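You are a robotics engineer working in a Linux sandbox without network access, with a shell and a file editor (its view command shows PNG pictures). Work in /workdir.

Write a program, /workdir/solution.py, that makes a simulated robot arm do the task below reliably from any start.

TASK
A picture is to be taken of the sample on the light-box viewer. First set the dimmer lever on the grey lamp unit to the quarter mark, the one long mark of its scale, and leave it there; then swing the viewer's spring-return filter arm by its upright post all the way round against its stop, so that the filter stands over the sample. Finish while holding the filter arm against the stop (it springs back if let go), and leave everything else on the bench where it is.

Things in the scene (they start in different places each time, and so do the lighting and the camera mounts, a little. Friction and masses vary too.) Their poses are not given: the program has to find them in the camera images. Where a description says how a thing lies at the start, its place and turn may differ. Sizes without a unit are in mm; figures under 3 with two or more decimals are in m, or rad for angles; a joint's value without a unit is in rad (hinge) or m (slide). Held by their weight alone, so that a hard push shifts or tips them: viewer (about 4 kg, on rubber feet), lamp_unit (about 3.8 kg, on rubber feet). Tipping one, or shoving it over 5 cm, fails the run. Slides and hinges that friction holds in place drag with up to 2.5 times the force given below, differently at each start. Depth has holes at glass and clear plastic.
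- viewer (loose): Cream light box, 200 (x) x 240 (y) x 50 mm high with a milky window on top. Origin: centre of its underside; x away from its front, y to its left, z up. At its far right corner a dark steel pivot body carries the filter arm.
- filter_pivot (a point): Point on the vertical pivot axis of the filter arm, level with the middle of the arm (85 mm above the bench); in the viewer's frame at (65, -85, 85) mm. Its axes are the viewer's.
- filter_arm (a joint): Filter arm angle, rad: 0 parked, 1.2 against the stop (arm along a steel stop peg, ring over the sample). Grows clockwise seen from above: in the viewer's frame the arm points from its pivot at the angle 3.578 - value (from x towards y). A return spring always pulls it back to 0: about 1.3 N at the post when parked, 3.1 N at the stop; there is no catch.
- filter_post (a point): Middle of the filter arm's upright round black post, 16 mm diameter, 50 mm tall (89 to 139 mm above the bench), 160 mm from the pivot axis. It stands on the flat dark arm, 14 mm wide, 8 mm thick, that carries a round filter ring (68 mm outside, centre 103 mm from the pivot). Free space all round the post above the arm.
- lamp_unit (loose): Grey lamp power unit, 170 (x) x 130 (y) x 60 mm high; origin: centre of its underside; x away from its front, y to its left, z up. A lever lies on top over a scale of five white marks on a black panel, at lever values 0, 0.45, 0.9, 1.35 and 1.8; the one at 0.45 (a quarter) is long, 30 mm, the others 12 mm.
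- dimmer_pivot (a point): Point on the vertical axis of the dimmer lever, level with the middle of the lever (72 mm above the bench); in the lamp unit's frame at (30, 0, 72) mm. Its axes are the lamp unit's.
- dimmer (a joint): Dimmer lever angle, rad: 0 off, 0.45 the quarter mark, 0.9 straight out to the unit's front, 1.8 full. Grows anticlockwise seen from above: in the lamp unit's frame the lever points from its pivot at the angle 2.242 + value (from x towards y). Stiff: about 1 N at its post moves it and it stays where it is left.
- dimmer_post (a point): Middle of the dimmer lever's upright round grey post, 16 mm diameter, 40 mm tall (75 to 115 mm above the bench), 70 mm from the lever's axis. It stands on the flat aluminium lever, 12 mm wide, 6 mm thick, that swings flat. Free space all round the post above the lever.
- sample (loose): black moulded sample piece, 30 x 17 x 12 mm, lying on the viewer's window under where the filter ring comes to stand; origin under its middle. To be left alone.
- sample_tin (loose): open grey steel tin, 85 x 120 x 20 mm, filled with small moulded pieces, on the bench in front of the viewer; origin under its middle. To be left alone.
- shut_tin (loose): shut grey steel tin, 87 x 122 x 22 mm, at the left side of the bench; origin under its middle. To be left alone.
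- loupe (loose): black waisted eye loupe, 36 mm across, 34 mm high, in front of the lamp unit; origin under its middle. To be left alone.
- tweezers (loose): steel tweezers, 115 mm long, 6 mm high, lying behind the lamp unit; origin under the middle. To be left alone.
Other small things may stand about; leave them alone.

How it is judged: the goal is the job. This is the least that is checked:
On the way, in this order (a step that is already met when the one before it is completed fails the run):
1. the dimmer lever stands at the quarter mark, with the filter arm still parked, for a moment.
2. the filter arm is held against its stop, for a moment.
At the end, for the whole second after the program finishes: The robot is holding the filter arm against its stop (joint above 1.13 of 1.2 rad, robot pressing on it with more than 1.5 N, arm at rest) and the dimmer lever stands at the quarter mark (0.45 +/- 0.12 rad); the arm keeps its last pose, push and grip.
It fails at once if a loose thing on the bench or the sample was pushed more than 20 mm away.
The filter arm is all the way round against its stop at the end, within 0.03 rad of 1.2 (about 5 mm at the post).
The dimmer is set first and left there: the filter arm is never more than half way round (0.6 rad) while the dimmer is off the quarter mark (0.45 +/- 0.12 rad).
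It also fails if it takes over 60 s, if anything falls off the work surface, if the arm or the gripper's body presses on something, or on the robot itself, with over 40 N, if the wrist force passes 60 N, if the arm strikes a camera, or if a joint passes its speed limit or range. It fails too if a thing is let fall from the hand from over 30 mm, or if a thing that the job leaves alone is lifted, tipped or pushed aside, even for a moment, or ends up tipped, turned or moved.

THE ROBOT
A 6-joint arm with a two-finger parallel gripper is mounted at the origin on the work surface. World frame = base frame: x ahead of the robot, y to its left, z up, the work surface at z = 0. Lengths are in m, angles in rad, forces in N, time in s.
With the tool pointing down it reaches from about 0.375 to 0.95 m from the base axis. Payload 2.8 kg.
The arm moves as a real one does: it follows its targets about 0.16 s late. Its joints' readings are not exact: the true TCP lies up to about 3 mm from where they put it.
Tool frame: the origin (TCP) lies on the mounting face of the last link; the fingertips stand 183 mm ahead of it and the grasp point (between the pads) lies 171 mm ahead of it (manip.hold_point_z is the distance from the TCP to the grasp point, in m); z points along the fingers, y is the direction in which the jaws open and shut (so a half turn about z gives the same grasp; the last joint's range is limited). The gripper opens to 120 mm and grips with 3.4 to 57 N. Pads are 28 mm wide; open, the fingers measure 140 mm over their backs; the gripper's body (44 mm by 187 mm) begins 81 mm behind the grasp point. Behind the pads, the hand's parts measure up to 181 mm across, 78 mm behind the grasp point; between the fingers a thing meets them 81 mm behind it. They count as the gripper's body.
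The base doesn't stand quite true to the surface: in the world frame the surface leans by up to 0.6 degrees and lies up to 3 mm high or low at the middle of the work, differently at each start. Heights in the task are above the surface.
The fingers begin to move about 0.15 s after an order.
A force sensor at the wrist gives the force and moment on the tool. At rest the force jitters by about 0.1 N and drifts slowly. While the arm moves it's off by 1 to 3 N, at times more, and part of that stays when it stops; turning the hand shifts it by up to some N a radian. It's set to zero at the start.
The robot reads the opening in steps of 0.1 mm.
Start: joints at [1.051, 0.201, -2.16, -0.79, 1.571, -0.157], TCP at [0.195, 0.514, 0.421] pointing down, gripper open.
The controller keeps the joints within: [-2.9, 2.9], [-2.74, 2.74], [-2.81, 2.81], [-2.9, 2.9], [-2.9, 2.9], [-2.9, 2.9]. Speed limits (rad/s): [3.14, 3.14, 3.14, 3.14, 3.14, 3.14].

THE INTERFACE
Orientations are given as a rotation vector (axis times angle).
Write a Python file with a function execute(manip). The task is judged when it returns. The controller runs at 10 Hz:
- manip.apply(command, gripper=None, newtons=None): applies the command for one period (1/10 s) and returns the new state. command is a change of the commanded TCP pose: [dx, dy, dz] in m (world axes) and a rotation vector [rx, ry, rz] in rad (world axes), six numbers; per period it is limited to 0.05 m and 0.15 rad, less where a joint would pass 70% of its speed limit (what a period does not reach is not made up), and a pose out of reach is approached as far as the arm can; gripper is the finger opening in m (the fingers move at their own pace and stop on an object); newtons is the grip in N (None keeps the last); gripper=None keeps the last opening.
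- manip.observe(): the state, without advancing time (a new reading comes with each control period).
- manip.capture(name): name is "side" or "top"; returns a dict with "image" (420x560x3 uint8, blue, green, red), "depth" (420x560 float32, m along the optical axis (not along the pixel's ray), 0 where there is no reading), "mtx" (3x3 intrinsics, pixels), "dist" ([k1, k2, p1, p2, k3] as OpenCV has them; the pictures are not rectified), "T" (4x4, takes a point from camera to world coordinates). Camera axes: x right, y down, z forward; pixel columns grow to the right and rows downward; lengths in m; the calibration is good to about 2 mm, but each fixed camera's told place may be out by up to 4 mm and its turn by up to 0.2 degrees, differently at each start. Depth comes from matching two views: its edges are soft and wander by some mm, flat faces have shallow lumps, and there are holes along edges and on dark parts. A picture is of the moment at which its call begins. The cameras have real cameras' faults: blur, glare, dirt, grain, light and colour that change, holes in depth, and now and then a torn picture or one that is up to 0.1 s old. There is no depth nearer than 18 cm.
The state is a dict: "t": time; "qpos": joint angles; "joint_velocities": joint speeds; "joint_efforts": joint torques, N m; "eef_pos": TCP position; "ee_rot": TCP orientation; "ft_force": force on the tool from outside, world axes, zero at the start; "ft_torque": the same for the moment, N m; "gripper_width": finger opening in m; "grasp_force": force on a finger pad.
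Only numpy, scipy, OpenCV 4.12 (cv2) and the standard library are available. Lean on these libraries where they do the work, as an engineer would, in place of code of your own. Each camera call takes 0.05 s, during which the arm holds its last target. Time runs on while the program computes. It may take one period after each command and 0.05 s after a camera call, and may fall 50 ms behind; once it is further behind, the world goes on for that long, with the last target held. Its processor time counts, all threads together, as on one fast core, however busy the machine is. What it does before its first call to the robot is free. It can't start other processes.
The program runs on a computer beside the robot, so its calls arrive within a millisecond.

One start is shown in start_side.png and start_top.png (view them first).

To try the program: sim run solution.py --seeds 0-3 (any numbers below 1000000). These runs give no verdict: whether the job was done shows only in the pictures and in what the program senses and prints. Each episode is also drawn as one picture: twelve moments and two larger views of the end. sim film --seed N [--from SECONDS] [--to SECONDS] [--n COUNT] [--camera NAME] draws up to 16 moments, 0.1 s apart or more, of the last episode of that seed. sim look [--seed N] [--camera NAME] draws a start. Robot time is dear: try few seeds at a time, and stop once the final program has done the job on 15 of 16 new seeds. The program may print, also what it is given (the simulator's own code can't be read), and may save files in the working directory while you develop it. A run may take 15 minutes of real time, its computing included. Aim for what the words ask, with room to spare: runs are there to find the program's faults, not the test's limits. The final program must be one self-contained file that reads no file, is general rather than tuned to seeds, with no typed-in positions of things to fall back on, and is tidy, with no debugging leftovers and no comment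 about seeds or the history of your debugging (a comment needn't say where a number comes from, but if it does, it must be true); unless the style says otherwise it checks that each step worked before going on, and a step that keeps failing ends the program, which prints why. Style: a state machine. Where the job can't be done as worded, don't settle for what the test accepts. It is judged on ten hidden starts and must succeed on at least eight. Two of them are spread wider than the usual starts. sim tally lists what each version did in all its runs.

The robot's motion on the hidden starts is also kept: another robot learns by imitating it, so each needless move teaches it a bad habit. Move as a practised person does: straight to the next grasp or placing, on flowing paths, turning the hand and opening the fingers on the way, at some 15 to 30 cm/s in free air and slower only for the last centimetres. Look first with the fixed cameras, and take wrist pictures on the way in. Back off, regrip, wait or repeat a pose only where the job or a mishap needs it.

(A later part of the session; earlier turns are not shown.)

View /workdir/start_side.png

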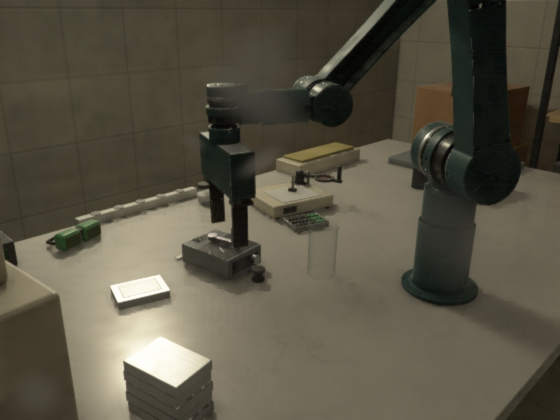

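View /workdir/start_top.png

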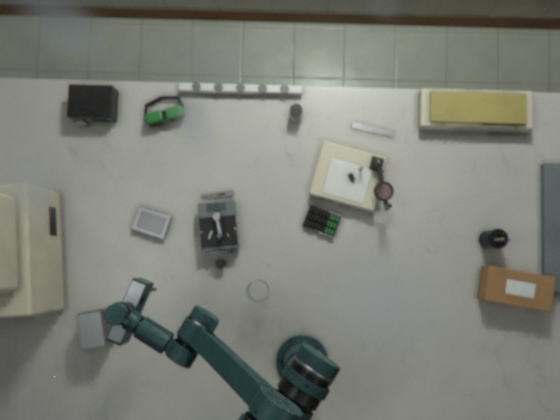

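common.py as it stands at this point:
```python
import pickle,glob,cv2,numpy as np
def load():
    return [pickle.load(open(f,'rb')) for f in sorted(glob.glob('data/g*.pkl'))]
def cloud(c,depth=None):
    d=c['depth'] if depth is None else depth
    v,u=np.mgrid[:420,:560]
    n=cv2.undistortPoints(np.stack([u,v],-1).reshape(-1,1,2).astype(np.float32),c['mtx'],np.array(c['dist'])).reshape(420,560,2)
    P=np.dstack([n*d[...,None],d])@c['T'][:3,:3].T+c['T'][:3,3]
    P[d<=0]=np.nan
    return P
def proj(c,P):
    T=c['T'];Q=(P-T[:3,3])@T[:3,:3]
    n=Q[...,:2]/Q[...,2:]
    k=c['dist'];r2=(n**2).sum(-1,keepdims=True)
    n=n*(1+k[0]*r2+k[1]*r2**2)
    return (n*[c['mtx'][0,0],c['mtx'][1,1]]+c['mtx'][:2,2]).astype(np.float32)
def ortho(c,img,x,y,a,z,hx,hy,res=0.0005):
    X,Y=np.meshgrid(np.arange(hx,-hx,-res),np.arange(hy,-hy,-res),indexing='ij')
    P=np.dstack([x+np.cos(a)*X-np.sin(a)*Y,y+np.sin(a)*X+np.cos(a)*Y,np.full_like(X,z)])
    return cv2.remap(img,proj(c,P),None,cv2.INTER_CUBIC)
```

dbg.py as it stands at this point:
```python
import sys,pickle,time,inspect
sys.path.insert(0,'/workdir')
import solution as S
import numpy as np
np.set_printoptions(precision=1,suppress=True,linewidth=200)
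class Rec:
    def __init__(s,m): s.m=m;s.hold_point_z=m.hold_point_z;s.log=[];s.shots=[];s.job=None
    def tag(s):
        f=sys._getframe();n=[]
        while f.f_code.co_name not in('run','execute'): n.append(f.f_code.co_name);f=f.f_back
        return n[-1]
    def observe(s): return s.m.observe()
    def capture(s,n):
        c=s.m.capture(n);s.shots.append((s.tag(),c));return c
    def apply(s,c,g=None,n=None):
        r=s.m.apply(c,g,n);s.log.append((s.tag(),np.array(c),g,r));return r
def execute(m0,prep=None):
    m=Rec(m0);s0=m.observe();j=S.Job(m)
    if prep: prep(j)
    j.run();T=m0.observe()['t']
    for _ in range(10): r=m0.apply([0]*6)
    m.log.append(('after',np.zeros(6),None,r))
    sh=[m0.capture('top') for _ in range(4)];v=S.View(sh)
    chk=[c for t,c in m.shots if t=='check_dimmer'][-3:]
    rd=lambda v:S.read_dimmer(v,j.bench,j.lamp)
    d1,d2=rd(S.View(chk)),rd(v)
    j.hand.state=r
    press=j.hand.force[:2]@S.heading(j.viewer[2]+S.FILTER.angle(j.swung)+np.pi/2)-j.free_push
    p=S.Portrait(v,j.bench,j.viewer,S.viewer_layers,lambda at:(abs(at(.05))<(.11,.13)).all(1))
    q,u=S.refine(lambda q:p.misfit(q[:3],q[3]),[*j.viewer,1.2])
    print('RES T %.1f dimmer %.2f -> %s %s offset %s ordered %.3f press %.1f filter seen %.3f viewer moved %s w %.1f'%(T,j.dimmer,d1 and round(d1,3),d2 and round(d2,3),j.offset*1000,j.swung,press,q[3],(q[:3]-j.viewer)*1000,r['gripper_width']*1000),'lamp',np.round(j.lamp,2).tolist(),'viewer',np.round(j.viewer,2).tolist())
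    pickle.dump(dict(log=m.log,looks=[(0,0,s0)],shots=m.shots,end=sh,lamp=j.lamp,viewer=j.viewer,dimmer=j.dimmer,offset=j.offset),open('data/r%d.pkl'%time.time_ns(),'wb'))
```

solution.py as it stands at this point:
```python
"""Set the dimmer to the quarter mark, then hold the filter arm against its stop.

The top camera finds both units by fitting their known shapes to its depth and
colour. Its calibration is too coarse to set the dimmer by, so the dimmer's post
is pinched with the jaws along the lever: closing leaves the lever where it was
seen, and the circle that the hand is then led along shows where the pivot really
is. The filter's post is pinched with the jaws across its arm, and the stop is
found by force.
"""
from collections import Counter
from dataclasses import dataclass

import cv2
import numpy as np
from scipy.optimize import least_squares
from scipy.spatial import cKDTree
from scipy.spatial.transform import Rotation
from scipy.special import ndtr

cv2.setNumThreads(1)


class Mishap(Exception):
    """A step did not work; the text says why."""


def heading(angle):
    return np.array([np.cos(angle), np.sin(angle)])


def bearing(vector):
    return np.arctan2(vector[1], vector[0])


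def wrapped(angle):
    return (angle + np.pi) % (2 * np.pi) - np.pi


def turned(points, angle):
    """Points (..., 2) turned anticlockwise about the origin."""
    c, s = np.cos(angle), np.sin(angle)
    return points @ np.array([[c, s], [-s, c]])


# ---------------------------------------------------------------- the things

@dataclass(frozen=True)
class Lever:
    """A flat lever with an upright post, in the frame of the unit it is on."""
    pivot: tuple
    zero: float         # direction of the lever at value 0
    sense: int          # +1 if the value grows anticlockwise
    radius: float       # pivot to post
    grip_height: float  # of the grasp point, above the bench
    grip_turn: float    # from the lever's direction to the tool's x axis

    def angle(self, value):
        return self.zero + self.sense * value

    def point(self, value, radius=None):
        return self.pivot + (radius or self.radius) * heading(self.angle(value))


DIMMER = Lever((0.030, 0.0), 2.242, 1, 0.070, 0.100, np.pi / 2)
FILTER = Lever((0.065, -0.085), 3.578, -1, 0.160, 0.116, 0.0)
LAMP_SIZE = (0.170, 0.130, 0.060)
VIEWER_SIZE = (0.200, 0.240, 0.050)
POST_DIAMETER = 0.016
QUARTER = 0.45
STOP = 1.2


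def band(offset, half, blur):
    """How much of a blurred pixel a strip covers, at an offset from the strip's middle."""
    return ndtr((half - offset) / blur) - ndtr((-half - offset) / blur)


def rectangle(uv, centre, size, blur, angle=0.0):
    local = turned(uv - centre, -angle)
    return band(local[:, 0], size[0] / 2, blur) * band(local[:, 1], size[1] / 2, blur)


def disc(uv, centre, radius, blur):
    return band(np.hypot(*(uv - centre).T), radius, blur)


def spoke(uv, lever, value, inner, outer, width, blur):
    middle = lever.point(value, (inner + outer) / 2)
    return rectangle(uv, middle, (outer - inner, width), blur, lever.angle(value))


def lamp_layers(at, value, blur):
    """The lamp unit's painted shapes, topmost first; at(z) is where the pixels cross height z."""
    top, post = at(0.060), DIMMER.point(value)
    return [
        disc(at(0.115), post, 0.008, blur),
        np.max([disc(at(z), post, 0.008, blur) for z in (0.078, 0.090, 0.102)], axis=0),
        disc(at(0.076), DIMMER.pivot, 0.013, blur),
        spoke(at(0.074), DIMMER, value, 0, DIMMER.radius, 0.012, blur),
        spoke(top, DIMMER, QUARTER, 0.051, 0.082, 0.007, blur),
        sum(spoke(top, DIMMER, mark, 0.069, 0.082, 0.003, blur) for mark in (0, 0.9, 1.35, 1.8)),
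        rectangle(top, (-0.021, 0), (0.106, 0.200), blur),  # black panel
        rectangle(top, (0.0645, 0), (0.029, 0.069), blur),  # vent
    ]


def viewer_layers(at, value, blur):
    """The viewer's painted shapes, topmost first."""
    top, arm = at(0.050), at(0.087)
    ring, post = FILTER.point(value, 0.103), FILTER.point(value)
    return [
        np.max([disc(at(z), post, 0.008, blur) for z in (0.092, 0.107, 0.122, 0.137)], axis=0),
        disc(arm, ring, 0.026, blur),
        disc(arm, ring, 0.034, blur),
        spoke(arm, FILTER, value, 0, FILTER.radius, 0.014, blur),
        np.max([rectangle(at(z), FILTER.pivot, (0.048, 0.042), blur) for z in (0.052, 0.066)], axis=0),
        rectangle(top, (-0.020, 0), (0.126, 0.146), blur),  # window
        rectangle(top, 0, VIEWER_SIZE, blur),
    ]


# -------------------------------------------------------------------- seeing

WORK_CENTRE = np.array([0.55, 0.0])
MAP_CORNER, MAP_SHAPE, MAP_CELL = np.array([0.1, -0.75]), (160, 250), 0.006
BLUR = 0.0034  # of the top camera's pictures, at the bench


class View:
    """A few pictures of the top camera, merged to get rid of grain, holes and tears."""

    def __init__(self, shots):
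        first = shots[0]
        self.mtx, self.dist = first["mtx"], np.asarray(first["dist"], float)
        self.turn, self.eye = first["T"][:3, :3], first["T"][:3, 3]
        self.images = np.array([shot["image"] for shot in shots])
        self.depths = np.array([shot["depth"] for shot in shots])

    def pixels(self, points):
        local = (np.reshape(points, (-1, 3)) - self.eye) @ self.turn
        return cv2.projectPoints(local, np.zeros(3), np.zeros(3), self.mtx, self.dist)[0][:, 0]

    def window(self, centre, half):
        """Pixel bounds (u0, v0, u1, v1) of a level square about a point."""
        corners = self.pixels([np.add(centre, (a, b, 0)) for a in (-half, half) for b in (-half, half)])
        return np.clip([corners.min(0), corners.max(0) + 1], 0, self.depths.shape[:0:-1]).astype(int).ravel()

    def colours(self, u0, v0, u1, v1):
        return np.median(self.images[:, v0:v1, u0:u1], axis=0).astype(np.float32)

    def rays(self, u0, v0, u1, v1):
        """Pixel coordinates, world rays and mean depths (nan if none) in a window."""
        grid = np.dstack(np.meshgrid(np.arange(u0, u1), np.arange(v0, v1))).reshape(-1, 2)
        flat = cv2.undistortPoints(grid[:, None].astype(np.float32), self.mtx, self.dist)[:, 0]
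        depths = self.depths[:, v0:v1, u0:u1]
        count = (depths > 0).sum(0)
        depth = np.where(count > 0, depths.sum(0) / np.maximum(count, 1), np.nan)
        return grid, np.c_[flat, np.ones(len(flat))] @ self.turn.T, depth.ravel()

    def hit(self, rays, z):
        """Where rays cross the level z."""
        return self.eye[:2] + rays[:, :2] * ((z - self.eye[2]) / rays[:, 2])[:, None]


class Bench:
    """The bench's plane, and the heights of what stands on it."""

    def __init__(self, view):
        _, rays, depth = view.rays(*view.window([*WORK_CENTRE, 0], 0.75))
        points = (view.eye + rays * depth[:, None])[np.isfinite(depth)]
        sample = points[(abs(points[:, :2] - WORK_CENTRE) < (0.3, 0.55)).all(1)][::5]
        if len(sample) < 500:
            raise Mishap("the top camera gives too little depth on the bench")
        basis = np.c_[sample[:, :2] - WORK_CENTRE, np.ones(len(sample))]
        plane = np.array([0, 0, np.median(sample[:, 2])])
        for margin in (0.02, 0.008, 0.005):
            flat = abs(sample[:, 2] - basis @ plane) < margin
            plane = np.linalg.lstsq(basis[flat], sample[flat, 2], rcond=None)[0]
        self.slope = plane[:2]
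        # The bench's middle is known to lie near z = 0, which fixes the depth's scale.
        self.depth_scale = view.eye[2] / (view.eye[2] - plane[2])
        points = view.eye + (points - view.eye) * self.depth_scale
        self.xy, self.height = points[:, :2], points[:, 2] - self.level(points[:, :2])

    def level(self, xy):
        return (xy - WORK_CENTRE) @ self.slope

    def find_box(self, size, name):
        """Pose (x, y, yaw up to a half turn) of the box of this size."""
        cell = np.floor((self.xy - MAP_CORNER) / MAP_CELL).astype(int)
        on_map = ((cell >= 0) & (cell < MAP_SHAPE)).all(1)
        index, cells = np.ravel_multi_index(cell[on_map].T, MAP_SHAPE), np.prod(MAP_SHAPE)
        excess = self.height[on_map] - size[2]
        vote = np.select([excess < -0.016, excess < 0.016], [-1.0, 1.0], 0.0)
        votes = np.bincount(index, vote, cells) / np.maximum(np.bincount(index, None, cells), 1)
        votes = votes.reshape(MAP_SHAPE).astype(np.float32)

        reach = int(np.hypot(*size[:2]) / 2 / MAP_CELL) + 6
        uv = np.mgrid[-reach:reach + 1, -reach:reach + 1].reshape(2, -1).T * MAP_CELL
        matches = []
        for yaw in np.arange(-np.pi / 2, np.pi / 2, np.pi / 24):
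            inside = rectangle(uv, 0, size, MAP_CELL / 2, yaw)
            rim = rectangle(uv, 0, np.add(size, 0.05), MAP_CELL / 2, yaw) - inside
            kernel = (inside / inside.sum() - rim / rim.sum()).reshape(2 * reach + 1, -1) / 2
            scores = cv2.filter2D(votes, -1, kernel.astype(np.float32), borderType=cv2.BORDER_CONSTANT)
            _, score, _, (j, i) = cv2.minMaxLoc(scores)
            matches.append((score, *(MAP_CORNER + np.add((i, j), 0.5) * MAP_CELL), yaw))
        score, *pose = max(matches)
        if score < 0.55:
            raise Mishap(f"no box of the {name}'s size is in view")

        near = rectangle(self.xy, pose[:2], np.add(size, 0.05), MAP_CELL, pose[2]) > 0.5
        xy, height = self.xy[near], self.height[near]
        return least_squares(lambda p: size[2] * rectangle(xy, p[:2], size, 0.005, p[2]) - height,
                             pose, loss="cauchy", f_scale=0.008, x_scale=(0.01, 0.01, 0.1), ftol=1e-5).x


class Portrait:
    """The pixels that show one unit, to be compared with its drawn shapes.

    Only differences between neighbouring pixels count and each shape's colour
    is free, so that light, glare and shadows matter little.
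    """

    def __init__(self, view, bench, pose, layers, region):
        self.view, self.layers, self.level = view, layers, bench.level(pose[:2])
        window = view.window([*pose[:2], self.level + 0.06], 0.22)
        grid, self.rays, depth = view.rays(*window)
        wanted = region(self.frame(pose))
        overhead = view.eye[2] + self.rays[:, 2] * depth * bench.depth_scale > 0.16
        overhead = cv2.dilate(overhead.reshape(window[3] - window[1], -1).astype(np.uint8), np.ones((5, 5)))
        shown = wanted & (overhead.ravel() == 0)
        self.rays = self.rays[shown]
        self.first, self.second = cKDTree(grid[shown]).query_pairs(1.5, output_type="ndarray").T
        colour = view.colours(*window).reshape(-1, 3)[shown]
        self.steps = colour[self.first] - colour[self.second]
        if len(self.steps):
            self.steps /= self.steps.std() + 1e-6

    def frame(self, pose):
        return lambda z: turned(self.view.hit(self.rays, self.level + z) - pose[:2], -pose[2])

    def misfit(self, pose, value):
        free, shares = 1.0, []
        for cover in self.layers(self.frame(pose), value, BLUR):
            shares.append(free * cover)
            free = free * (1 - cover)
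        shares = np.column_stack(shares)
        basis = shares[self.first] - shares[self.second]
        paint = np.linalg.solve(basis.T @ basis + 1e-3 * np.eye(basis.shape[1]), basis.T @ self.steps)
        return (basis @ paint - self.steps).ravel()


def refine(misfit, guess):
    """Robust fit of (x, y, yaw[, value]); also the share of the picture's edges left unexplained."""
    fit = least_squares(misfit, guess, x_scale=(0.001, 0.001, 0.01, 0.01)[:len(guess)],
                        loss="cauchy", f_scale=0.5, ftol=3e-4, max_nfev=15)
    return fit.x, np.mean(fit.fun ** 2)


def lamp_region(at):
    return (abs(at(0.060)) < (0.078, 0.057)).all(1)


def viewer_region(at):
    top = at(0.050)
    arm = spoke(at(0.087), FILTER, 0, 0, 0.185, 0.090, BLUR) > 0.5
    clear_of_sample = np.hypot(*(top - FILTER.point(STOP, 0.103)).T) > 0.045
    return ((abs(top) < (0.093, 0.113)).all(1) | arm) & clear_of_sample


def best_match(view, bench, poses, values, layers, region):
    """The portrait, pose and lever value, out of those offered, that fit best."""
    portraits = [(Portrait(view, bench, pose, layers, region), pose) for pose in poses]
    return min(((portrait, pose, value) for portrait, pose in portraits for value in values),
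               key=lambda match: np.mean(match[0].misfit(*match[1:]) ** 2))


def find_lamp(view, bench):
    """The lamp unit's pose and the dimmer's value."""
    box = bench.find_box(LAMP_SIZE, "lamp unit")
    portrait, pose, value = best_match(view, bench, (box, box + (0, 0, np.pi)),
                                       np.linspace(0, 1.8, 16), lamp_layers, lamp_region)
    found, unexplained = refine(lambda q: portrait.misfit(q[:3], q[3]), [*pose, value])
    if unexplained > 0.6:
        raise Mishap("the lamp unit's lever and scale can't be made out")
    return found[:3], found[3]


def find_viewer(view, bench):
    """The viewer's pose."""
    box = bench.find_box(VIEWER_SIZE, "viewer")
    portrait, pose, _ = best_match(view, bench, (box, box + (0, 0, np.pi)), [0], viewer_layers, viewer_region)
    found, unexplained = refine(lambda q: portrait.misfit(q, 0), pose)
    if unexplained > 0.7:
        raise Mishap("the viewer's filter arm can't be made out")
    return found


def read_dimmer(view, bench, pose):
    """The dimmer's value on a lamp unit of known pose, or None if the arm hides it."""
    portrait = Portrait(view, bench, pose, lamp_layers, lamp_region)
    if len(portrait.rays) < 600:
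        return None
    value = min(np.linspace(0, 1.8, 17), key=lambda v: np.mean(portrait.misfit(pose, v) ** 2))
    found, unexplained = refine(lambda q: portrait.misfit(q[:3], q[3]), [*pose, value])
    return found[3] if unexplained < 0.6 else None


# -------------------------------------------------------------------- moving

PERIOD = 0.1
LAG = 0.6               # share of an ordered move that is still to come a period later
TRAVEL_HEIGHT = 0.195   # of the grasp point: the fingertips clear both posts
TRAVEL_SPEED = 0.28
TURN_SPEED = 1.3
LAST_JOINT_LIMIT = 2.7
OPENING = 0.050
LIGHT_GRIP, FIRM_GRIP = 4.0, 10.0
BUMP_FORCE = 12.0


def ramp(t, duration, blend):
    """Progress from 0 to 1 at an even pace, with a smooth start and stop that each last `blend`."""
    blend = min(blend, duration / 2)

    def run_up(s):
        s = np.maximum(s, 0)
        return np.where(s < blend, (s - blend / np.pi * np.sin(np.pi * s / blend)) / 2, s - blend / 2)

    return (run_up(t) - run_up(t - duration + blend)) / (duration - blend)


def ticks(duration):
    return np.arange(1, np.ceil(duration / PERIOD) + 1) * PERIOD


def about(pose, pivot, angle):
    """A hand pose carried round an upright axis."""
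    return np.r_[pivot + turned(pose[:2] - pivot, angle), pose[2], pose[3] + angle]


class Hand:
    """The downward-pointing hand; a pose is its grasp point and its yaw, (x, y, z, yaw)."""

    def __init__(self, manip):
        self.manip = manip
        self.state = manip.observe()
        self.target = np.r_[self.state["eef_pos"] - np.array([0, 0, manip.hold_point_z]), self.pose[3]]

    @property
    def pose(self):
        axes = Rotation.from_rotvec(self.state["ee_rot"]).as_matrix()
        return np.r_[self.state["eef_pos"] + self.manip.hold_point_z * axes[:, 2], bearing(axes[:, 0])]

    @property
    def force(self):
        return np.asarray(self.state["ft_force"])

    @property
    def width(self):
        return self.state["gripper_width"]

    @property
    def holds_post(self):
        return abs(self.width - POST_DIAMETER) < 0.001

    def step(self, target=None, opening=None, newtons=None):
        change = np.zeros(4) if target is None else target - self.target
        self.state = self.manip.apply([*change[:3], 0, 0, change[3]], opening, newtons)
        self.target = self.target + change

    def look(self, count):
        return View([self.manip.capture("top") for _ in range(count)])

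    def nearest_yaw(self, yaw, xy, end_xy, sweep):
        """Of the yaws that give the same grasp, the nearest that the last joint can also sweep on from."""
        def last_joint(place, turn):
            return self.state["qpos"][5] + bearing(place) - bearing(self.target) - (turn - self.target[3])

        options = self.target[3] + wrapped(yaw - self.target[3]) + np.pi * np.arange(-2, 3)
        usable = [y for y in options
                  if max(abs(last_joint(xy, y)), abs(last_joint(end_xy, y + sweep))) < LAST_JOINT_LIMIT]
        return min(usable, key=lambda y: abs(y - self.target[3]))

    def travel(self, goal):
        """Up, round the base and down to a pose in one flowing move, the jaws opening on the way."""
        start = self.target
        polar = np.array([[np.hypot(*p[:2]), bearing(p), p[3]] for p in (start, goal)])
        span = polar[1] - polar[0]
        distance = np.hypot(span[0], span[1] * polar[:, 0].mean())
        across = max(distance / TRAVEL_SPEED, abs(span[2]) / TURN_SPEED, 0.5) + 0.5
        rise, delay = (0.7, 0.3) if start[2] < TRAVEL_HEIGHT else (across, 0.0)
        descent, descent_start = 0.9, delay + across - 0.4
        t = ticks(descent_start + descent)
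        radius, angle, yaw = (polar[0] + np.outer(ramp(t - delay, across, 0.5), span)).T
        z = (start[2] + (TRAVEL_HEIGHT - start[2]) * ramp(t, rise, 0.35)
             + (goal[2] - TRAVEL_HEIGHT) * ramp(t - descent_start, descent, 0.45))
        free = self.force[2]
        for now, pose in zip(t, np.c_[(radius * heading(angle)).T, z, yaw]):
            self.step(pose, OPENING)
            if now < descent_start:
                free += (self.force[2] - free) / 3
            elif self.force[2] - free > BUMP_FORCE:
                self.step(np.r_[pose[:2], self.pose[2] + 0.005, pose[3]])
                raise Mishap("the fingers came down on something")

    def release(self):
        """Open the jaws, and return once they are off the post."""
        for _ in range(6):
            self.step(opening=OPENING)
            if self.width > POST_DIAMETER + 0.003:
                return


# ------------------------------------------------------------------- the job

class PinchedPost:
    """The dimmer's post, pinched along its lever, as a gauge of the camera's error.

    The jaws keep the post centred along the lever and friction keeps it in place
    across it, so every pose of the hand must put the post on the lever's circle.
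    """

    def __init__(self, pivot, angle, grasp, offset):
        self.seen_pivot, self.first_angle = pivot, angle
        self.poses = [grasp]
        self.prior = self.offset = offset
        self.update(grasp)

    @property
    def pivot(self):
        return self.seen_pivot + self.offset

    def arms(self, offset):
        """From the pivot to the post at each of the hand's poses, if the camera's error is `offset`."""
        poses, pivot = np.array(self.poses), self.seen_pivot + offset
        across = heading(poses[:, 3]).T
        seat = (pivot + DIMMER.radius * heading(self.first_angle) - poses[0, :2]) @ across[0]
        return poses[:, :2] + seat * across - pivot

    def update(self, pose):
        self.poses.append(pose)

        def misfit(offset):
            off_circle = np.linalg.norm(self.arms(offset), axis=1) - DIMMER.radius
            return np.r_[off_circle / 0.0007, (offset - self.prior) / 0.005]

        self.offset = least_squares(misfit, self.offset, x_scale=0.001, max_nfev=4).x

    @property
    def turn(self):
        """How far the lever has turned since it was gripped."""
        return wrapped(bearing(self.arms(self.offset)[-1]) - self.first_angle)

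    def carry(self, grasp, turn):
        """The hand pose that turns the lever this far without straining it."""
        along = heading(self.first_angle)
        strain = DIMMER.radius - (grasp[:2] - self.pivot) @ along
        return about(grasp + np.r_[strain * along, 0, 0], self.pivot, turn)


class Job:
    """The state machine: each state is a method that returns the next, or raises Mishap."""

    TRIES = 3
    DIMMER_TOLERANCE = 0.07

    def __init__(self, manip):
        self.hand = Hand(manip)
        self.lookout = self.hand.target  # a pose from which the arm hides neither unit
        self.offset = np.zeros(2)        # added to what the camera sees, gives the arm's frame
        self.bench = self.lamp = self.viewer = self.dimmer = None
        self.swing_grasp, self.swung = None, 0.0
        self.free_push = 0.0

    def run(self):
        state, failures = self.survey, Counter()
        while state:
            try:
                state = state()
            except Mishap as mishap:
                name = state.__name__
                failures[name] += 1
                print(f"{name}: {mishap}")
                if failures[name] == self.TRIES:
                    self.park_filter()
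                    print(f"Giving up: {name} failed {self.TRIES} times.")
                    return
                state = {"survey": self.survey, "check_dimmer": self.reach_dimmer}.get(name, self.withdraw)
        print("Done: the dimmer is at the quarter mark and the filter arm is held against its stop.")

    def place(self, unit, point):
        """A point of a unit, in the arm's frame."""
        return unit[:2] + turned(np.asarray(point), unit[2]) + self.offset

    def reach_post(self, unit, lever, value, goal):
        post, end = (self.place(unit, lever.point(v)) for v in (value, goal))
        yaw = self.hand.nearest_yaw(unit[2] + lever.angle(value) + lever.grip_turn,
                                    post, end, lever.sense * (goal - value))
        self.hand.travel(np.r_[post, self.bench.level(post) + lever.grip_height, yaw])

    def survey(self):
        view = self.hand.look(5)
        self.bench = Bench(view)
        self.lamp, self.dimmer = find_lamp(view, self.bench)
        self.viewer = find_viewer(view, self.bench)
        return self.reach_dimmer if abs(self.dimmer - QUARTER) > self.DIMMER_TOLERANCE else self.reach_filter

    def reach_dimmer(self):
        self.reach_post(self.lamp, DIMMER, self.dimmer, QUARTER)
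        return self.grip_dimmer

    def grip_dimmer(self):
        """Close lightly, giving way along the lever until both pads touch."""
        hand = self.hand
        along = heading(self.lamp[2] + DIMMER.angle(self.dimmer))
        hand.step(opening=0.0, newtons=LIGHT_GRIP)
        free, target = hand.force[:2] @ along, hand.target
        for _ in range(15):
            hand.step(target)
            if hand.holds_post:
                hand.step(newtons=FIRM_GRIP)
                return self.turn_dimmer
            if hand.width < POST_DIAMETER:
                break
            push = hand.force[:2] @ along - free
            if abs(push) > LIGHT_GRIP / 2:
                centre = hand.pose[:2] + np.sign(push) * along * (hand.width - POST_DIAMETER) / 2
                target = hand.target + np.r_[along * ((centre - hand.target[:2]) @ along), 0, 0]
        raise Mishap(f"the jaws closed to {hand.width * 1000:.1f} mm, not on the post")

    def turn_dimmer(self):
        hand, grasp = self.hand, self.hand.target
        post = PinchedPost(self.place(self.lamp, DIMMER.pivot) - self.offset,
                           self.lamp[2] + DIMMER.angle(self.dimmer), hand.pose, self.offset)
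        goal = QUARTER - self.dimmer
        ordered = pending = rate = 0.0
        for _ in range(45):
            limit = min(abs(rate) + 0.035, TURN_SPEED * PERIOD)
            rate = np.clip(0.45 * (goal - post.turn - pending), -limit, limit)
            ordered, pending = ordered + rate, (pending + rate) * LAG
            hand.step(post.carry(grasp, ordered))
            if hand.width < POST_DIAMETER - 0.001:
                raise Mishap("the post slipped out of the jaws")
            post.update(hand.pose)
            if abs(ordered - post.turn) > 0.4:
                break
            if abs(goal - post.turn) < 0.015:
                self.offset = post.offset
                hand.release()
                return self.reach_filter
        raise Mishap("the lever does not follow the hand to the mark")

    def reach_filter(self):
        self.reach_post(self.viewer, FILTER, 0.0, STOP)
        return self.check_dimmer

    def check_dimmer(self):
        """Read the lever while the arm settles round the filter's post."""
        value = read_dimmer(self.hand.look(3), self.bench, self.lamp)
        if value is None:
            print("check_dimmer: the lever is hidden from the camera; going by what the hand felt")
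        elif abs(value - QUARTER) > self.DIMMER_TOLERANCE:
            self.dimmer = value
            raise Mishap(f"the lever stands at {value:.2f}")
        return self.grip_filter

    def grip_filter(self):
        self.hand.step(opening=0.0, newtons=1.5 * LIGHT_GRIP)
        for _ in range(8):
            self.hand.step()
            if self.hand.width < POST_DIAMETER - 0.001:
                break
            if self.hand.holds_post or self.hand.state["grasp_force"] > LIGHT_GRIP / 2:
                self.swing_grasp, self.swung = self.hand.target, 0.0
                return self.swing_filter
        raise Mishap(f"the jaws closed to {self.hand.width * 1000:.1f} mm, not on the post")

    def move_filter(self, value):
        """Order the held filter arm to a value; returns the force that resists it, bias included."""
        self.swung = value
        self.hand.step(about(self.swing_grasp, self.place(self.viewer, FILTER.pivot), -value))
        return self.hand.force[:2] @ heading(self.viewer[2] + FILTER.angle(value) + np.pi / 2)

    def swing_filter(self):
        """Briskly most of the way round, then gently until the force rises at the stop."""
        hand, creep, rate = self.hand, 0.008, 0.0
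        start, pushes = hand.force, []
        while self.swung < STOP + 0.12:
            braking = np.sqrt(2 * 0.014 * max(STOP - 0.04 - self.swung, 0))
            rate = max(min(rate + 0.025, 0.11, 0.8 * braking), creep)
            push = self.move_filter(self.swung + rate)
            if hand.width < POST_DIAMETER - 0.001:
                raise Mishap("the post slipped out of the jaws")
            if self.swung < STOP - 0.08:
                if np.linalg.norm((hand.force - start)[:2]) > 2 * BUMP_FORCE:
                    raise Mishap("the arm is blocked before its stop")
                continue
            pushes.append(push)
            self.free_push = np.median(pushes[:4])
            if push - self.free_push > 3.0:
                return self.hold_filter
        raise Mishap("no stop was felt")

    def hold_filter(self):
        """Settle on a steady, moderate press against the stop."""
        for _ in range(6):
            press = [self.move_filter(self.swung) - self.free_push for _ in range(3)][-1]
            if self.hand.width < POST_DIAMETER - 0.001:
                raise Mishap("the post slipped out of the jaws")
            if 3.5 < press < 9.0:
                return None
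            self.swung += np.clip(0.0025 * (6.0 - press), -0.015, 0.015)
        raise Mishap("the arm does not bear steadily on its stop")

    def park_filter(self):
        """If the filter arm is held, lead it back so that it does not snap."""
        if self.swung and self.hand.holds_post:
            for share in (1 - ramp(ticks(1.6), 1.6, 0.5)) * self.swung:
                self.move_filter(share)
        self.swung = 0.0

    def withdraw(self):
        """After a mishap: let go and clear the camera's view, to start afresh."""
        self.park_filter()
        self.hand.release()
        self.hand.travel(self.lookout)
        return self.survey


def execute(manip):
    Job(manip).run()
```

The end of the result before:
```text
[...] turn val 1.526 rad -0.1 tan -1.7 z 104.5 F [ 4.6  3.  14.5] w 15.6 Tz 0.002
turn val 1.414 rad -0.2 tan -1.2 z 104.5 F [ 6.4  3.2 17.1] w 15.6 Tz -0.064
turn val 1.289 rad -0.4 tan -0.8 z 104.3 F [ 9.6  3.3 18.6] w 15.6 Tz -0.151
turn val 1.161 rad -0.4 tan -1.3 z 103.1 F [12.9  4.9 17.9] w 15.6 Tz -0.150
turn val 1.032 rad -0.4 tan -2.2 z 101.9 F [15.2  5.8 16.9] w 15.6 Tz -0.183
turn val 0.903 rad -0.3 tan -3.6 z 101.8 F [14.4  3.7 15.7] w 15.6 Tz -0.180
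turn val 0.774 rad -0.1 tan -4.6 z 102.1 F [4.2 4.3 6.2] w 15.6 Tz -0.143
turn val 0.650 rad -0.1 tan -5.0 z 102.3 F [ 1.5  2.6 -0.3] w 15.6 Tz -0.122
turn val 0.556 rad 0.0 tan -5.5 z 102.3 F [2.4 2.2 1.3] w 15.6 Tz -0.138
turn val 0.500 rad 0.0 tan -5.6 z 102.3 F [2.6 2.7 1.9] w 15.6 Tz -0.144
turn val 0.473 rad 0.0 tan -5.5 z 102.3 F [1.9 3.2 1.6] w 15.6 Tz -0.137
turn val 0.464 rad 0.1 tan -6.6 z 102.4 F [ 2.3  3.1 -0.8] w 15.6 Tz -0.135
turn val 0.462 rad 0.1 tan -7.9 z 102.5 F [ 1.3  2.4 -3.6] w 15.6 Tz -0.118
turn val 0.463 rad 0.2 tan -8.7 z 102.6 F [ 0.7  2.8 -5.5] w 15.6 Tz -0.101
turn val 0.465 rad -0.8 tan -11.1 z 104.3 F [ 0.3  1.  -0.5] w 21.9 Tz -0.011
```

```bash
cd /workdir; cat > an2.py <<'E'
from solution import *
import pickle,glob,sys
np.set_printoptions(precision=1,suppress=True,linewidth=220)
for f in sorted(glob.glob('data/r*.pkl'))[-int(sys.argv[1]):]:
    o=pickle.load(open(f,'rb'));L=o['viewer'];P=L[:2]+turned(np.array(FILTER.pivot),L[2])+o['offset'];out=[]
    for t,c,g,s in o['log']:
        if t in('swing_filter','hold_filter','after'):
            M=Rotation.from_rotvec(s['ee_rot']).as_matrix();gp=s['eef_pos']+M[:,2]*.1712
            a=bearing(gp[:2]-P);v=-wrapped(a-L[2]-FILTER.zero)
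            if v>1.05: out.append('%.3f:%.1f'%(v,s['ft_force'][:2]@heading(a+np.pi/2)))
    print(*out)
E
python3 an2.py 6
```

```text
1.086:2.8 1.115:2.0 1.133:3.1 1.144:2.7 1.154:2.5 1.162:2.6 1.170:2.9 1.177:2.6 1.185:2.7 1.193:2.8 1.196:4.7 1.198:7.0 1.200:9.5 1.201:10.4 1.201:10.5 1.201:10.8
1.084:-2.0 1.114:-2.1 1.133:-2.3 1.144:-1.7 1.153:-1.7 1.161:-1.8 1.169:-2.0 1.177:-2.0 1.184:-2.1 1.192:-2.1 1.200:-1.8 1.208:-2.1 1.216:-1.7 1.219:-0.4 1.222:1.7 1.226:2.3 1.227:2.9 1.228:2.9 1.228:2.9
1.063:5.0 1.102:5.0 1.132:5.7 1.151:5.2 1.162:5.3 1.172:5.0 1.180:5.4 1.188:5.3 1.196:6.0 1.204:5.5 1.211:8.0 1.215:12.3 1.218:14.2 1.221:14.5 1.222:14.4 1.222:14.6 1.222:14.8 1.222:14.4 1.222:14.5 1.222:14.8 1.222:14.5 1.223:14.5 1.219:14.3 1.215:12.2 1.215:11.8
1.050:5.0 1.091:5.3 1.120:4.9 1.139:4.5 1.151:4.3 1.161:4.6 1.169:4.8 1.177:4.5 1.186:5.0 1.194:5.2 1.202:4.2 1.208:4.1 1.216:5.4 1.217:7.5 1.219:9.9 1.221:11.8 1.222:12.4 1.223:12.9 1.223:13.1
1.062:5.4 1.102:3.8 1.132:4.9 1.151:4.6 1.163:4.6 1.172:5.5 1.180:5.1 1.188:4.9 1.196:5.3 1.204:5.0 1.208:6.4 1.211:9.0 1.213:11.6 1.213:11.7 1.214:12.6 1.214:12.2
1.081:0.5 1.111:0.7 1.129:0.5 1.140:0.8 1.149:0.6 1.157:1.3 1.165:1.4 1.173:0.9 1.182:0.8 1.189:1.0 1.197:0.5 1.202:2.7 1.204:5.4 1.206:7.3 1.206:8.6 1.207:8.7 1.207:8.7
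```

```bash
cd /workdir; python3 - <<'E'
s=open('solution.py').read()
def rep(a,b):
    global s
    assert s.count(a)==1,a
    s=s.replace(a,b)
def between(a,b,new):
    global s
    i=s.index(a);j=s.index(b,i);s=s[:i]+new+s[j:]
rep('''LIGHT_GRIP, FIRM_GRIP = 4.0, 10.0
BUMP_FORCE = 12.0
''','''LIGHT_GRIP, HOLDING_GRIP = 4.0, 6.0
BUMP_FORCE = 12.0
GIVE = 4e-5             # m per period that a guided hand yields to each N of strain
''')
rep('''        self.target = np.r_[self.state["eef_pos"] - np.array([0, 0, manip.hold_point_z]), self.pose[3]]
''','''        self.target = np.r_[self.state["eef_pos"] - np.array([0, 0, manip.hold_point_z]), self.pose[3]]
        self.free_force, self.relief = self.force, np.zeros(2)
''')
rep('''    def look(self, count):''','''    def close(self, newtons):
        """Order the jaws shut, and note what the force sensor reads before they touch."""
        self.step(opening=0.0, newtons=newtons)
        self.free_force, self.relief = self.force, np.zeros(2)

    def guide(self, target, along):
        """A step with a post in the jaws, yielding where its lever can't: along it, and up and down."""
        strain = self.force - self.free_force
        self.relief = np.clip(self.relief + GIVE * np.array([strain[:2] @ along, strain[2]]), -0.005, 0.005)
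        self.step(target + np.r_[self.relief[0] * along, self.relief[1], 0], newtons=HOLDING_GRIP)

    def check_grip(self):
        if self.width < POST_DIAMETER - 0.001:
            raise Mishap("the post is not between the pads")

    def look(self, count):''')
between('    def carry(self','class Job','''    def carry(self, grasp, turn):
        """The hand pose that turns the lever this far without straining it."""
        along = heading(self.first_angle)
        shortfall = DIMMER.radius - (grasp[:2] - self.pivot) @ along
        return about(grasp + np.r_[shortfall * along, 0, 0], self.pivot, turn)


''')
between('    def grip_dimmer','    def reach_filter','''    def grip_dimmer(self):
        """Close lightly, moving over along the lever until both pads touch."""
        hand = self.hand
        along = heading(self.lamp[2] + DIMMER.angle(self.dimmer))
        hand.close(LIGHT_GRIP)
        target = hand.target
        for _ in range(15):
            hand.step(target)
            hand.check_grip()
            if hand.holds_post:
                return self.turn_dimmer
            push = (hand.force - hand.free_force)[:2] @ along
            if abs(push) > LIGHT_GRIP / 2:
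                centre = hand.pose[:2] + np.sign(push) * along * (hand.width - POST_DIAMETER) / 2
                target = hand.target + np.r_[along * ((centre - hand.target[:2]) @ along), 0, 0]
        raise Mishap(f"the jaws stopped at {hand.width * 1000:.1f} mm")

    def turn_dimmer(self):
        hand, grasp = self.hand, self.hand.target
        post = PinchedPost(self.place(self.lamp, DIMMER.pivot) - self.offset,
                           self.lamp[2] + DIMMER.angle(self.dimmer), hand, self.offset)
        sense = np.sign(QUARTER - self.dimmer)
        goal = abs(QUARTER - self.dimmer) + self.DIMMER_PLAY
        ordered = pending = rate = 0.0
        while ordered < goal + 0.25:
            expected = sense * post.turn + pending
            if expected > goal - 0.005:
                self.offset = post.offset
                hand.release()
                return self.reach_filter
            rate = max(min(rate + 0.03, 0.11, 0.55 * (goal - expected)), 0.012)
            ordered, pending = ordered + rate, (pending + rate) * LAG
            target = post.carry(grasp, sense * ordered)
            # The hand turns only as far as the lever will, or the post would roll on the pads.
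            target[3] = grasp[3] + sense * (expected + rate)
            hand.guide(target, heading(post.first_angle + post.turn))
            hand.check_grip()
            post.update(hand)
        raise Mishap("the lever does not follow the hand to the mark")

''')
between('    def __init__(self, pivot, angle','    @property','''    def __init__(self, pivot, angle, hand, offset):
        self.seen_pivot, self.first_angle = pivot, angle
        self.prior = self.offset = offset
        self.poses = []
        self.update(hand)

''')
rep('''    def update(self, pose):
        self.poses.append(pose)
''','''    def update(self, hand):
        pose = hand.pose
        # If the jaws are forced apart, the post lies on the pad that is pushed.
        jaw_axis = heading(pose[3] + np.pi / 2)
        side = np.sign((hand.force - hand.free_force)[:2] @ jaw_axis)
        pose[:2] += side * jaw_axis * max(hand.width - POST_DIAMETER, 0) / 2
        self.poses.append(pose)
''')
rep('''    DIMMER_TOLERANCE = 0.07
''','''    DIMMER_TOLERANCE = 0.07
    DIMMER_PLAY = 0.015  # the lever trails the hand's own reading by about this
''')
between('    def grip_filter','    def park_filter','''    def grip_filter(self):
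        self.hand.close(HOLDING_GRIP)
        for _ in range(8):
            self.hand.step()
            self.hand.check_grip()
            if self.hand.width < 2 * POST_DIAMETER and self.hand.state["grasp_force"] > HOLDING_GRIP / 2:
                self.swing_grasp = self.hand.target
                return self.swing_filter
        raise Mishap(f"the jaws stopped at {self.hand.width * 1000:.1f} mm")

    @property
    def filter_angle(self):
        """Direction from the filter's pivot to the hand."""
        return bearing(self.hand.pose[:2] - self.place(self.viewer, FILTER.pivot))

    @property
    def filter_value(self):
        return wrapped(self.viewer[2] + FILTER.zero - self.filter_angle)

    @property
    def filter_push(self):
        """The force that resists the swing, the sensor's bias included."""
        return self.hand.force[:2] @ heading(self.filter_angle + np.pi / 2)

    def move_filter(self, value):
        self.swung = value
        target = about(self.swing_grasp, self.place(self.viewer, FILTER.pivot), -value)
        self.hand.guide(target, heading(self.filter_angle))

    def swing_filter(self):
        """Briskly most of the way round, then gently until the force rises at the stop."""
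        hand, pushes = self.hand, []
        pending = rate = 0.0
        while self.filter_value < STOP + 0.12:
            to_go = max(STOP - 0.03 - self.filter_value - pending, 0)
            rate = max(min(rate + 0.025, 0.11, 0.14 * np.sqrt(to_go), 0.7 * to_go), 0.008)
            pending = (pending + rate) * LAG
            self.move_filter(self.swung + rate)
            hand.check_grip()
            if self.filter_value > STOP - 0.13:
                pushes.append(self.filter_push)
                self.spring_push = np.median(pushes[:3])
                if self.filter_push - self.spring_push > 3.0:
                    return self.hold_filter
            if np.linalg.norm((hand.force - hand.free_force)[:2]) > 2 * BUMP_FORCE or self.swung > STOP + 0.2:
                raise Mishap(f"the arm is blocked at {self.filter_value:.2f}")
        raise Mishap("no stop was felt")

    def hold_filter(self):
        """Settle on a steady, moderate press against the stop, over and above the spring's pull."""
        for _ in range(6):
            for _ in range(3):
                self.hand.step()
            self.hand.check_grip()
            press = self.filter_push - self.spring_push
            if 3.0 < press < 10.0:
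                return None
            self.move_filter(self.swung + np.clip(0.0025 * (6.0 - press), -0.015, 0.015))
        raise Mishap("the arm does not bear steadily on its stop")

''')
rep('''        self.free_push = 0.0''','''        self.spring_push = 0.0''')
rep('''        if self.swung and self.hand.holds_post:
            for share in (1 - ramp(ticks(1.6), 1.6, 0.5)) * self.swung:
                self.move_filter(share)''','''        if self.swung and self.hand.width > POST_DIAMETER - 0.001:
            for value in (1 - ramp(ticks(1.6), 1.6, 0.5)) * self.swung:
                self.move_filter(value)''')
open('solution.py','w').write(s)
s=open('dbg.py').read()
between('    press=','    pickle.dump','''    press=j.filter_push-j.spring_push
    import cv2
    from common import ortho
    s0v=[c for t,c in m.shots if t=='survey'][:5]
    pv=j.viewer[:2]+S.turned(np.array(S.FILTER.pivot),j.viewer[2])
    def shift(xy,yaw,z,h):
        I=[ortho(sh[0],np.median([c['image'] for c in x],0).astype(np.float32).mean(2),*xy,yaw,z,e,e,.0005) for x,e in((s0v,h),(sh,h+.01))]
        _,sc,_,loc=cv2.minMaxLoc(cv2.matchTemplate(I[1],I[0],cv2.TM_CCOEFF_NORMED));return (np.array(loc)-20)/2,round(sc,2)
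    F=lambda tag:max(np.linalg.norm(s['ft_force']) for t,c,g,s in m.log if tag in t and 'reach' not in t)
    print('RES T %.1f dimmer %.2f -> %s %s off %s filter %.3f press %.1f F %.0f/%.0f w %.1f qd %.3f'%(T,j.dimmer,d1 and round(d1,3),d2 and round(d2,3),j.offset*1000,j.filter_value,press,F('dimmer'),F('filter'),r['gripper_width']*1000,abs(r['joint_velocities']).max()),'vshift',*shift(pv+S.turned(np.array([.012,0]),j.viewer[2]),j.viewer[2],.06,.028),'lamp',np.round(j.lamp,2).tolist(),'viewer',np.round(j.viewer,2).tolist())
''')
open('dbg.py','w').write(s)
E
sim run dbg.py --seeds 0,1,3,8,10,11 2>&1 | grep -v -e drawn -e printed; python3 an.py 2
```

```text
seed 0: ran (14.77 s, 0.57 s of it while the program computed)
  peaks (forces smoothed over 0.04 s; joint_speed as a share of its limit): {'wrist_N': 13.96, 'joint_speed': 0.47}
    Done: the dimmer is at the quarter mark and the filter arm is held against its stop.
    RES T 12.1 dimmer 1.70 -> 0.478 0.48 off [1.9 1.4] filter 1.231 press 6.5 F 17/16 w 15.8 qd 0.002 vshift [-1.5  0.5] 0.92 lamp [0.53, 0.38, 0.55] viewer [0.55, -0.11, -0.56]
seed 1: ran (14.08 s, 0.58 s of it while the program computed)
  peaks (forces smoothed over 0.04 s; joint_speed as a share of its limit): {'wrist_N': 14.1, 'joint_speed': 0.44}
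    Done: the dimmer is at the quarter mark and the filter arm is held against its stop.
    RES T 11.4 dimmer 1.01 -> 0.468 0.469 off [ 4.8 -6.2] filter 1.220 press 9.9 F 13/17 w 17.4 qd 0.001 vshift [-2.   3.5] 0.88 lamp [0.6, -0.16, -0.54] viewer [0.66, 0.15, -0.17]
seed 3: ran (15.61 s, 0.61 s of it while the program computed)
  peaks (forces smoothed over 0.04 s; joint_speed as a share of its limit): {'wrist_N': 17.29, 'joint_speed': 0.47}
    Done: the dimmer is at the quarter mark and the filter arm is held against its stop.
    RES T 12.9 dimmer 1.06 -> 0.453 0.454 off [3.3 3. ] filter 1.217 press 9.0 F 17/15 w 16.2 qd 0.001 vshift [-0.5  0.5] 0.99 lamp [0.56, -0.28, -0.18] viewer [0.47, 0.33, 0.19]
seed 8: ran (14.72 s, 0.62 s of it while the program computed)
  peaks (forces smoothed over 0.04 s; joint_speed as a share of its limit): {'wrist_N': 15.19, 'joint_speed': 0.42}
    Done: the dimmer is at the quarter mark and the filter arm is held against its stop.
    RES T 12.0 dimmer 1.36 -> 0.48 0.474 off [3.4 4.5] filter 1.213 press 8.1 F 14/15 w 15.8 qd 0.001 vshift [-2.5  1. ] 0.95 lamp [0.62, 0.18, -0.18] viewer [0.58, -0.08, 0.4]
seed 10: ran (24.0 s, 0.55 s of it while the program computed)
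  peaks (forces smoothed over 0.04 s; joint_speed as a share of its limit): {'wrist_N': 14.62, 'joint_speed': 0.44}
    check_dimmer: the lever stands at 0.52
    Done: the dimmer is at the quarter mark and the filter arm is held against its stop.
    RES T 21.3 dimmer 0.52 -> 0.421 0.422 off [ 6.  -1.2] filter 1.210 press 7.7 F 15/12 w 15.8 qd 0.001 vshift [-3.5  3.5] 0.93 lamp [0.62, 0.19, 0.26] viewer [0.55, -0.25, -0.18]
seed 11: ran (25.11 s, 0.56 s of it while the program computed)
  peaks (forces smoothed over 0.04 s; joint_speed as a share of its limit): {'wrist_N': 15.55, 'joint_speed': 0.45}
    check_dimmer: the lever stands at 0.52
    Done: the dimmer is at the quarter mark and the filter arm is held against its stop.
    RES T 22.5 dimmer 0.52 -> 0.443 0.443 off [8.2 2. ] filter 1.197 press 6.9 F 15/12 w 15.8 qd 0.001 vshift [-3.   5.5] 0.95 lamp [0.56, 0.34, -0.51] viewer [0.45, -0.23, -0.16]
6 run
--- 0.523 0.422 [ 6.  -1.2]
grip val 1.696 rad -1.4 tan -5.0 z 106.8 F [1.2 1.5 0.1] w 50.1 Tz -0.060
grip val 1.696 rad -1.1 tan -5.2 z 105.9 F [0.6 1.4 0.3] w 43.8 Tz -0.064
grip val 1.695 rad -0.9 tan -5.4 z 105.2 F [ 0.3  1.1 -0.1] w 19.1 Tz -0.070
grip val 1.694 rad 0.6 tan -4.5 z 105.1 F [5.1 1.5 3.6] w 15.8 Tz -0.089
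turn val 1.694 rad 0.6 tan -4.4 z 105.1 F [5.7 0.5 4.2] w 15.8 Tz -0.080
turn val 1.672 rad 0.6 tan -3.3 z 105.1 F [4.2 2.1 4.4] w 15.8 Tz -0.032
turn val 1.633 rad 0.5 tan -2.2 z 104.8 F [3.  2.2 8.1] w 15.8 Tz -0.004
turn val 1.577 rad 0.4 tan -2.0 z 104.3 F [ 2.6  4.5 10.6] w 15.8 Tz -0.076
turn val 1.507 rad 0.3 tan -3.9 z 103.9 F [2.  3.9 9.2] w 15.8 Tz -0.105
turn val 1.424 rad 0.1 tan -5.6 z 103.8 F [ 2.9  3.7 10.2] w 15.8 Tz -0.115
turn val 1.322 rad -0.2 tan -6.0 z 103.8 F [ 4.7  2.9 10.9] w 15.8 Tz -0.125
turn val 1.210 rad -0.5 tan -6.2 z 103.6 F [ 7.5  3.3 11. ] w 15.8 Tz -0.103
turn val 1.094 rad -0.9 tan -6.2 z 103.5 F [ 9.4  3.4 11. ] w 15.8 Tz -0.111
turn val 0.978 rad -1.1 tan -6.6 z 103.6 F [6.8 2.  8.9] w 15.8 Tz -0.109
turn val 0.861 rad -1.2 tan -6.9 z 103.8 F [-8.   3.  -1.9] w 15.8 Tz 0.036
turn val 0.741 rad -0.6 tan -6.3 z 104.1 F [-8.2  1.1 -9.2] w 15.8 Tz 0.095
turn val 0.626 rad 0.2 tan -5.6 z 104.3 F [ -6.9   0.7 -11.5] w 15.8 Tz 0.067
turn val 0.540 rad 0.1 tan -5.4 z 104.3 F [-5.1  0.4 -8.8] w 15.8 Tz 0.067
turn val 0.486 rad -0.0 tan -5.1 z 104.3 F [-5.6  0.2 -8. ] w 15.8 Tz 0.093
turn val 0.462 rad -0.0 tan -5.6 z 105.1 F [ 0.4  0.9 -0.1] w 21.9 Tz -0.016
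grip val 0.522 rad -3.0 tan -1.0 z 107.2 F [ 0.1  0.3 -0.3] w 50.1 Tz -0.012
grip val 0.522 rad -2.8 tan -1.4 z 106.6 F [-0.2  0.4  0. ] w 43.8 Tz -0.015
grip val 0.523 rad -2.2 tan -1.7 z 106.0 F [6.4 2.1 6.4] w 20.0 Tz -0.050
grip val 0.524 rad -0.9 tan -2.6 z 105.7 F [7.9 0.5 8.1] w 17.4 Tz -0.042
grip val 0.524 rad -0.5 tan -2.6 z 105.5 F [8.5 0.9 8.3] w 16.8 Tz -0.039
turn val 0.525 rad -0.1 tan -2.9 z 105.3 F [ 9.7  1.2 10. ] w 15.8 Tz -0.043
turn val 0.508 rad -0.0 tan -2.3 z 105.5 F [4.8 0.7 5. ] w 15.8 Tz 0.031
turn val 0.484 rad 0.0 tan -1.4 z 105.6 F [-2.2  0.6 -0.8] w 15.8 Tz 0.059
turn val 0.465 rad 0.1 tan -0.6 z 105.6 F [-6.9  1.5 -4.3] w 15.8 Tz 0.060
turn val 0.455 rad 0.0 tan -1.3 z 105.6 F [-4.7  1.8 -2.6] w 15.8 Tz -0.033
turn val 0.448 rad 0.0 tan -2.0 z 105.5 F [-2.2  2.6 -0.9] w 15.8 Tz -0.081
turn val 0.440 rad -0.0 tan -3.0 z 105.5 F [-1.   2.9 -0.2] w 15.8 Tz -0.096
turn val 0.437 rad 0.3 tan -4.6 z 105.5 F [0.  0.4 0.1] w 21.9 Tz -0.012
--- 0.523 0.443 [8.2 2. ]
grip val 1.461 rad 5.6 tan -1.3 z 106.5 F [-0.4  0.2  0.1] w 50.1 Tz -0.010
grip val 1.461 rad 5.9 tan -1.1 z 105.4 F [-0.8  0.2 -0.1] w 43.8 Tz -0.002
grip val 1.461 rad 5.1 tan -0.7 z 105.1 F [-9.  -1.9 -7.4] w 25.5 Tz 0.020
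grip val 1.460 rad 4.7 tan -0.2 z 104.9 F [-8.9 -1.  -3.2] w 24.6 Tz 0.015
grip val 1.460 rad 1.9 tan 0.1 z 104.9 F [-8.5 -1.6 -1.8] w 18.9 Tz 0.025
grip val 1.460 rad 0.2 tan 0.1 z 104.7 F [-0.   1.1  4.9] w 15.8 Tz 0.010
turn val 1.460 rad 0.1 tan -0.3 z 104.6 F [3.8 1.7 9.2] w 15.8 Tz -0.027
turn val 1.440 rad 0.1 tan 0.7 z 104.5 F [5.1 1.2 9.8] w 15.8 Tz 0.032
turn val 1.397 rad -0.1 tan 2.3 z 104.1 F [ 9.   1.7 12.1] w 15.8 Tz -0.003
turn val 1.341 rad -0.1 tan 1.5 z 104.0 F [10.2  2.5 11.1] w 15.8 Tz -0.013
turn val 1.271 rad -0.1 tan -0.3 z 104.0 F [9.2 2.8 8.2] w 15.8 Tz -0.019
turn val 1.182 rad -0.1 tan -1.4 z 104.1 F [8.5 1.4 6.2] w 15.8 Tz -0.022
turn val 1.078 rad -0.1 tan -1.5 z 104.2 F [5.4 1.4 4.6] w 15.8 Tz -0.017
turn val 0.967 rad -0.1 tan -1.3 z 104.2 F [5.9 1.6 3.7] w 15.8 Tz 0.006
turn val 0.854 rad -0.1 tan -1.0 z 104.3 F [4.8 2.4 1.4] w 15.8 Tz 0.023
turn val 0.742 rad -0.1 tan -0.9 z 104.3 F [4.  1.8 1.4] w 15.8 Tz 0.035
turn val 0.633 rad -0.1 tan -1.0 z 104.3 F [4.  1.1 0.3] w 15.8 Tz 0.038
turn val 0.546 rad -0.1 tan -1.1 z 104.3 F [2.6 1.3 1.1] w 15.8 Tz 0.020
turn val 0.490 rad -0.1 tan -0.8 z 104.3 F [ 1.2  1.1 -0.1] w 15.8 Tz 0.036
turn val 0.464 rad -0.3 tan -0.6 z 104.5 F [1.  1.  0.5] w 21.9 Tz 0.009
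grip val 0.523 rad -0.1 tan -2.8 z 104.8 F [0.9 0.4 0.5] w 50.1 Tz 0.011
grip val 0.523 rad 0.3 tan -2.7 z 104.4 F [0.8 0.4 0.5] w 43.8 Tz 0.007
grip val 0.523 rad 0.5 tan -2.5 z 104.1 F [0.8 0.2 0.3] w 19.1 Tz 0.015
grip val 0.523 rad -0.0 tan -2.3 z 104.0 F [-0.7  1.1  1.2] w 15.8 Tz 0.003
turn val 0.520 rad -0.0 tan -2.2 z 104.0 F [-0.9  1.7  2.9] w 15.8 Tz 0.025
turn val 0.503 rad 0.0 tan -1.5 z 103.8 F [0.1 0.2 6.2] w 15.8 Tz 0.079
turn val 0.481 rad 0.0 tan -1.6 z 103.8 F [-0.7  1.6  6.8] w 15.8 Tz 0.026
turn val 0.464 rad 0.0 tan -2.3 z 103.9 F [-0.8  2.5  6. ] w 15.8 Tz -0.048
turn val 0.452 rad -0.0 tan -2.5 z 103.8 F [-1.   2.9  5.7] w 15.8 Tz -0.072
turn val 0.447 rad 0.9 tan -2.2 z 103.0 F [-0.1  0.4  0.8] w 21.9 Tz 0.009
```

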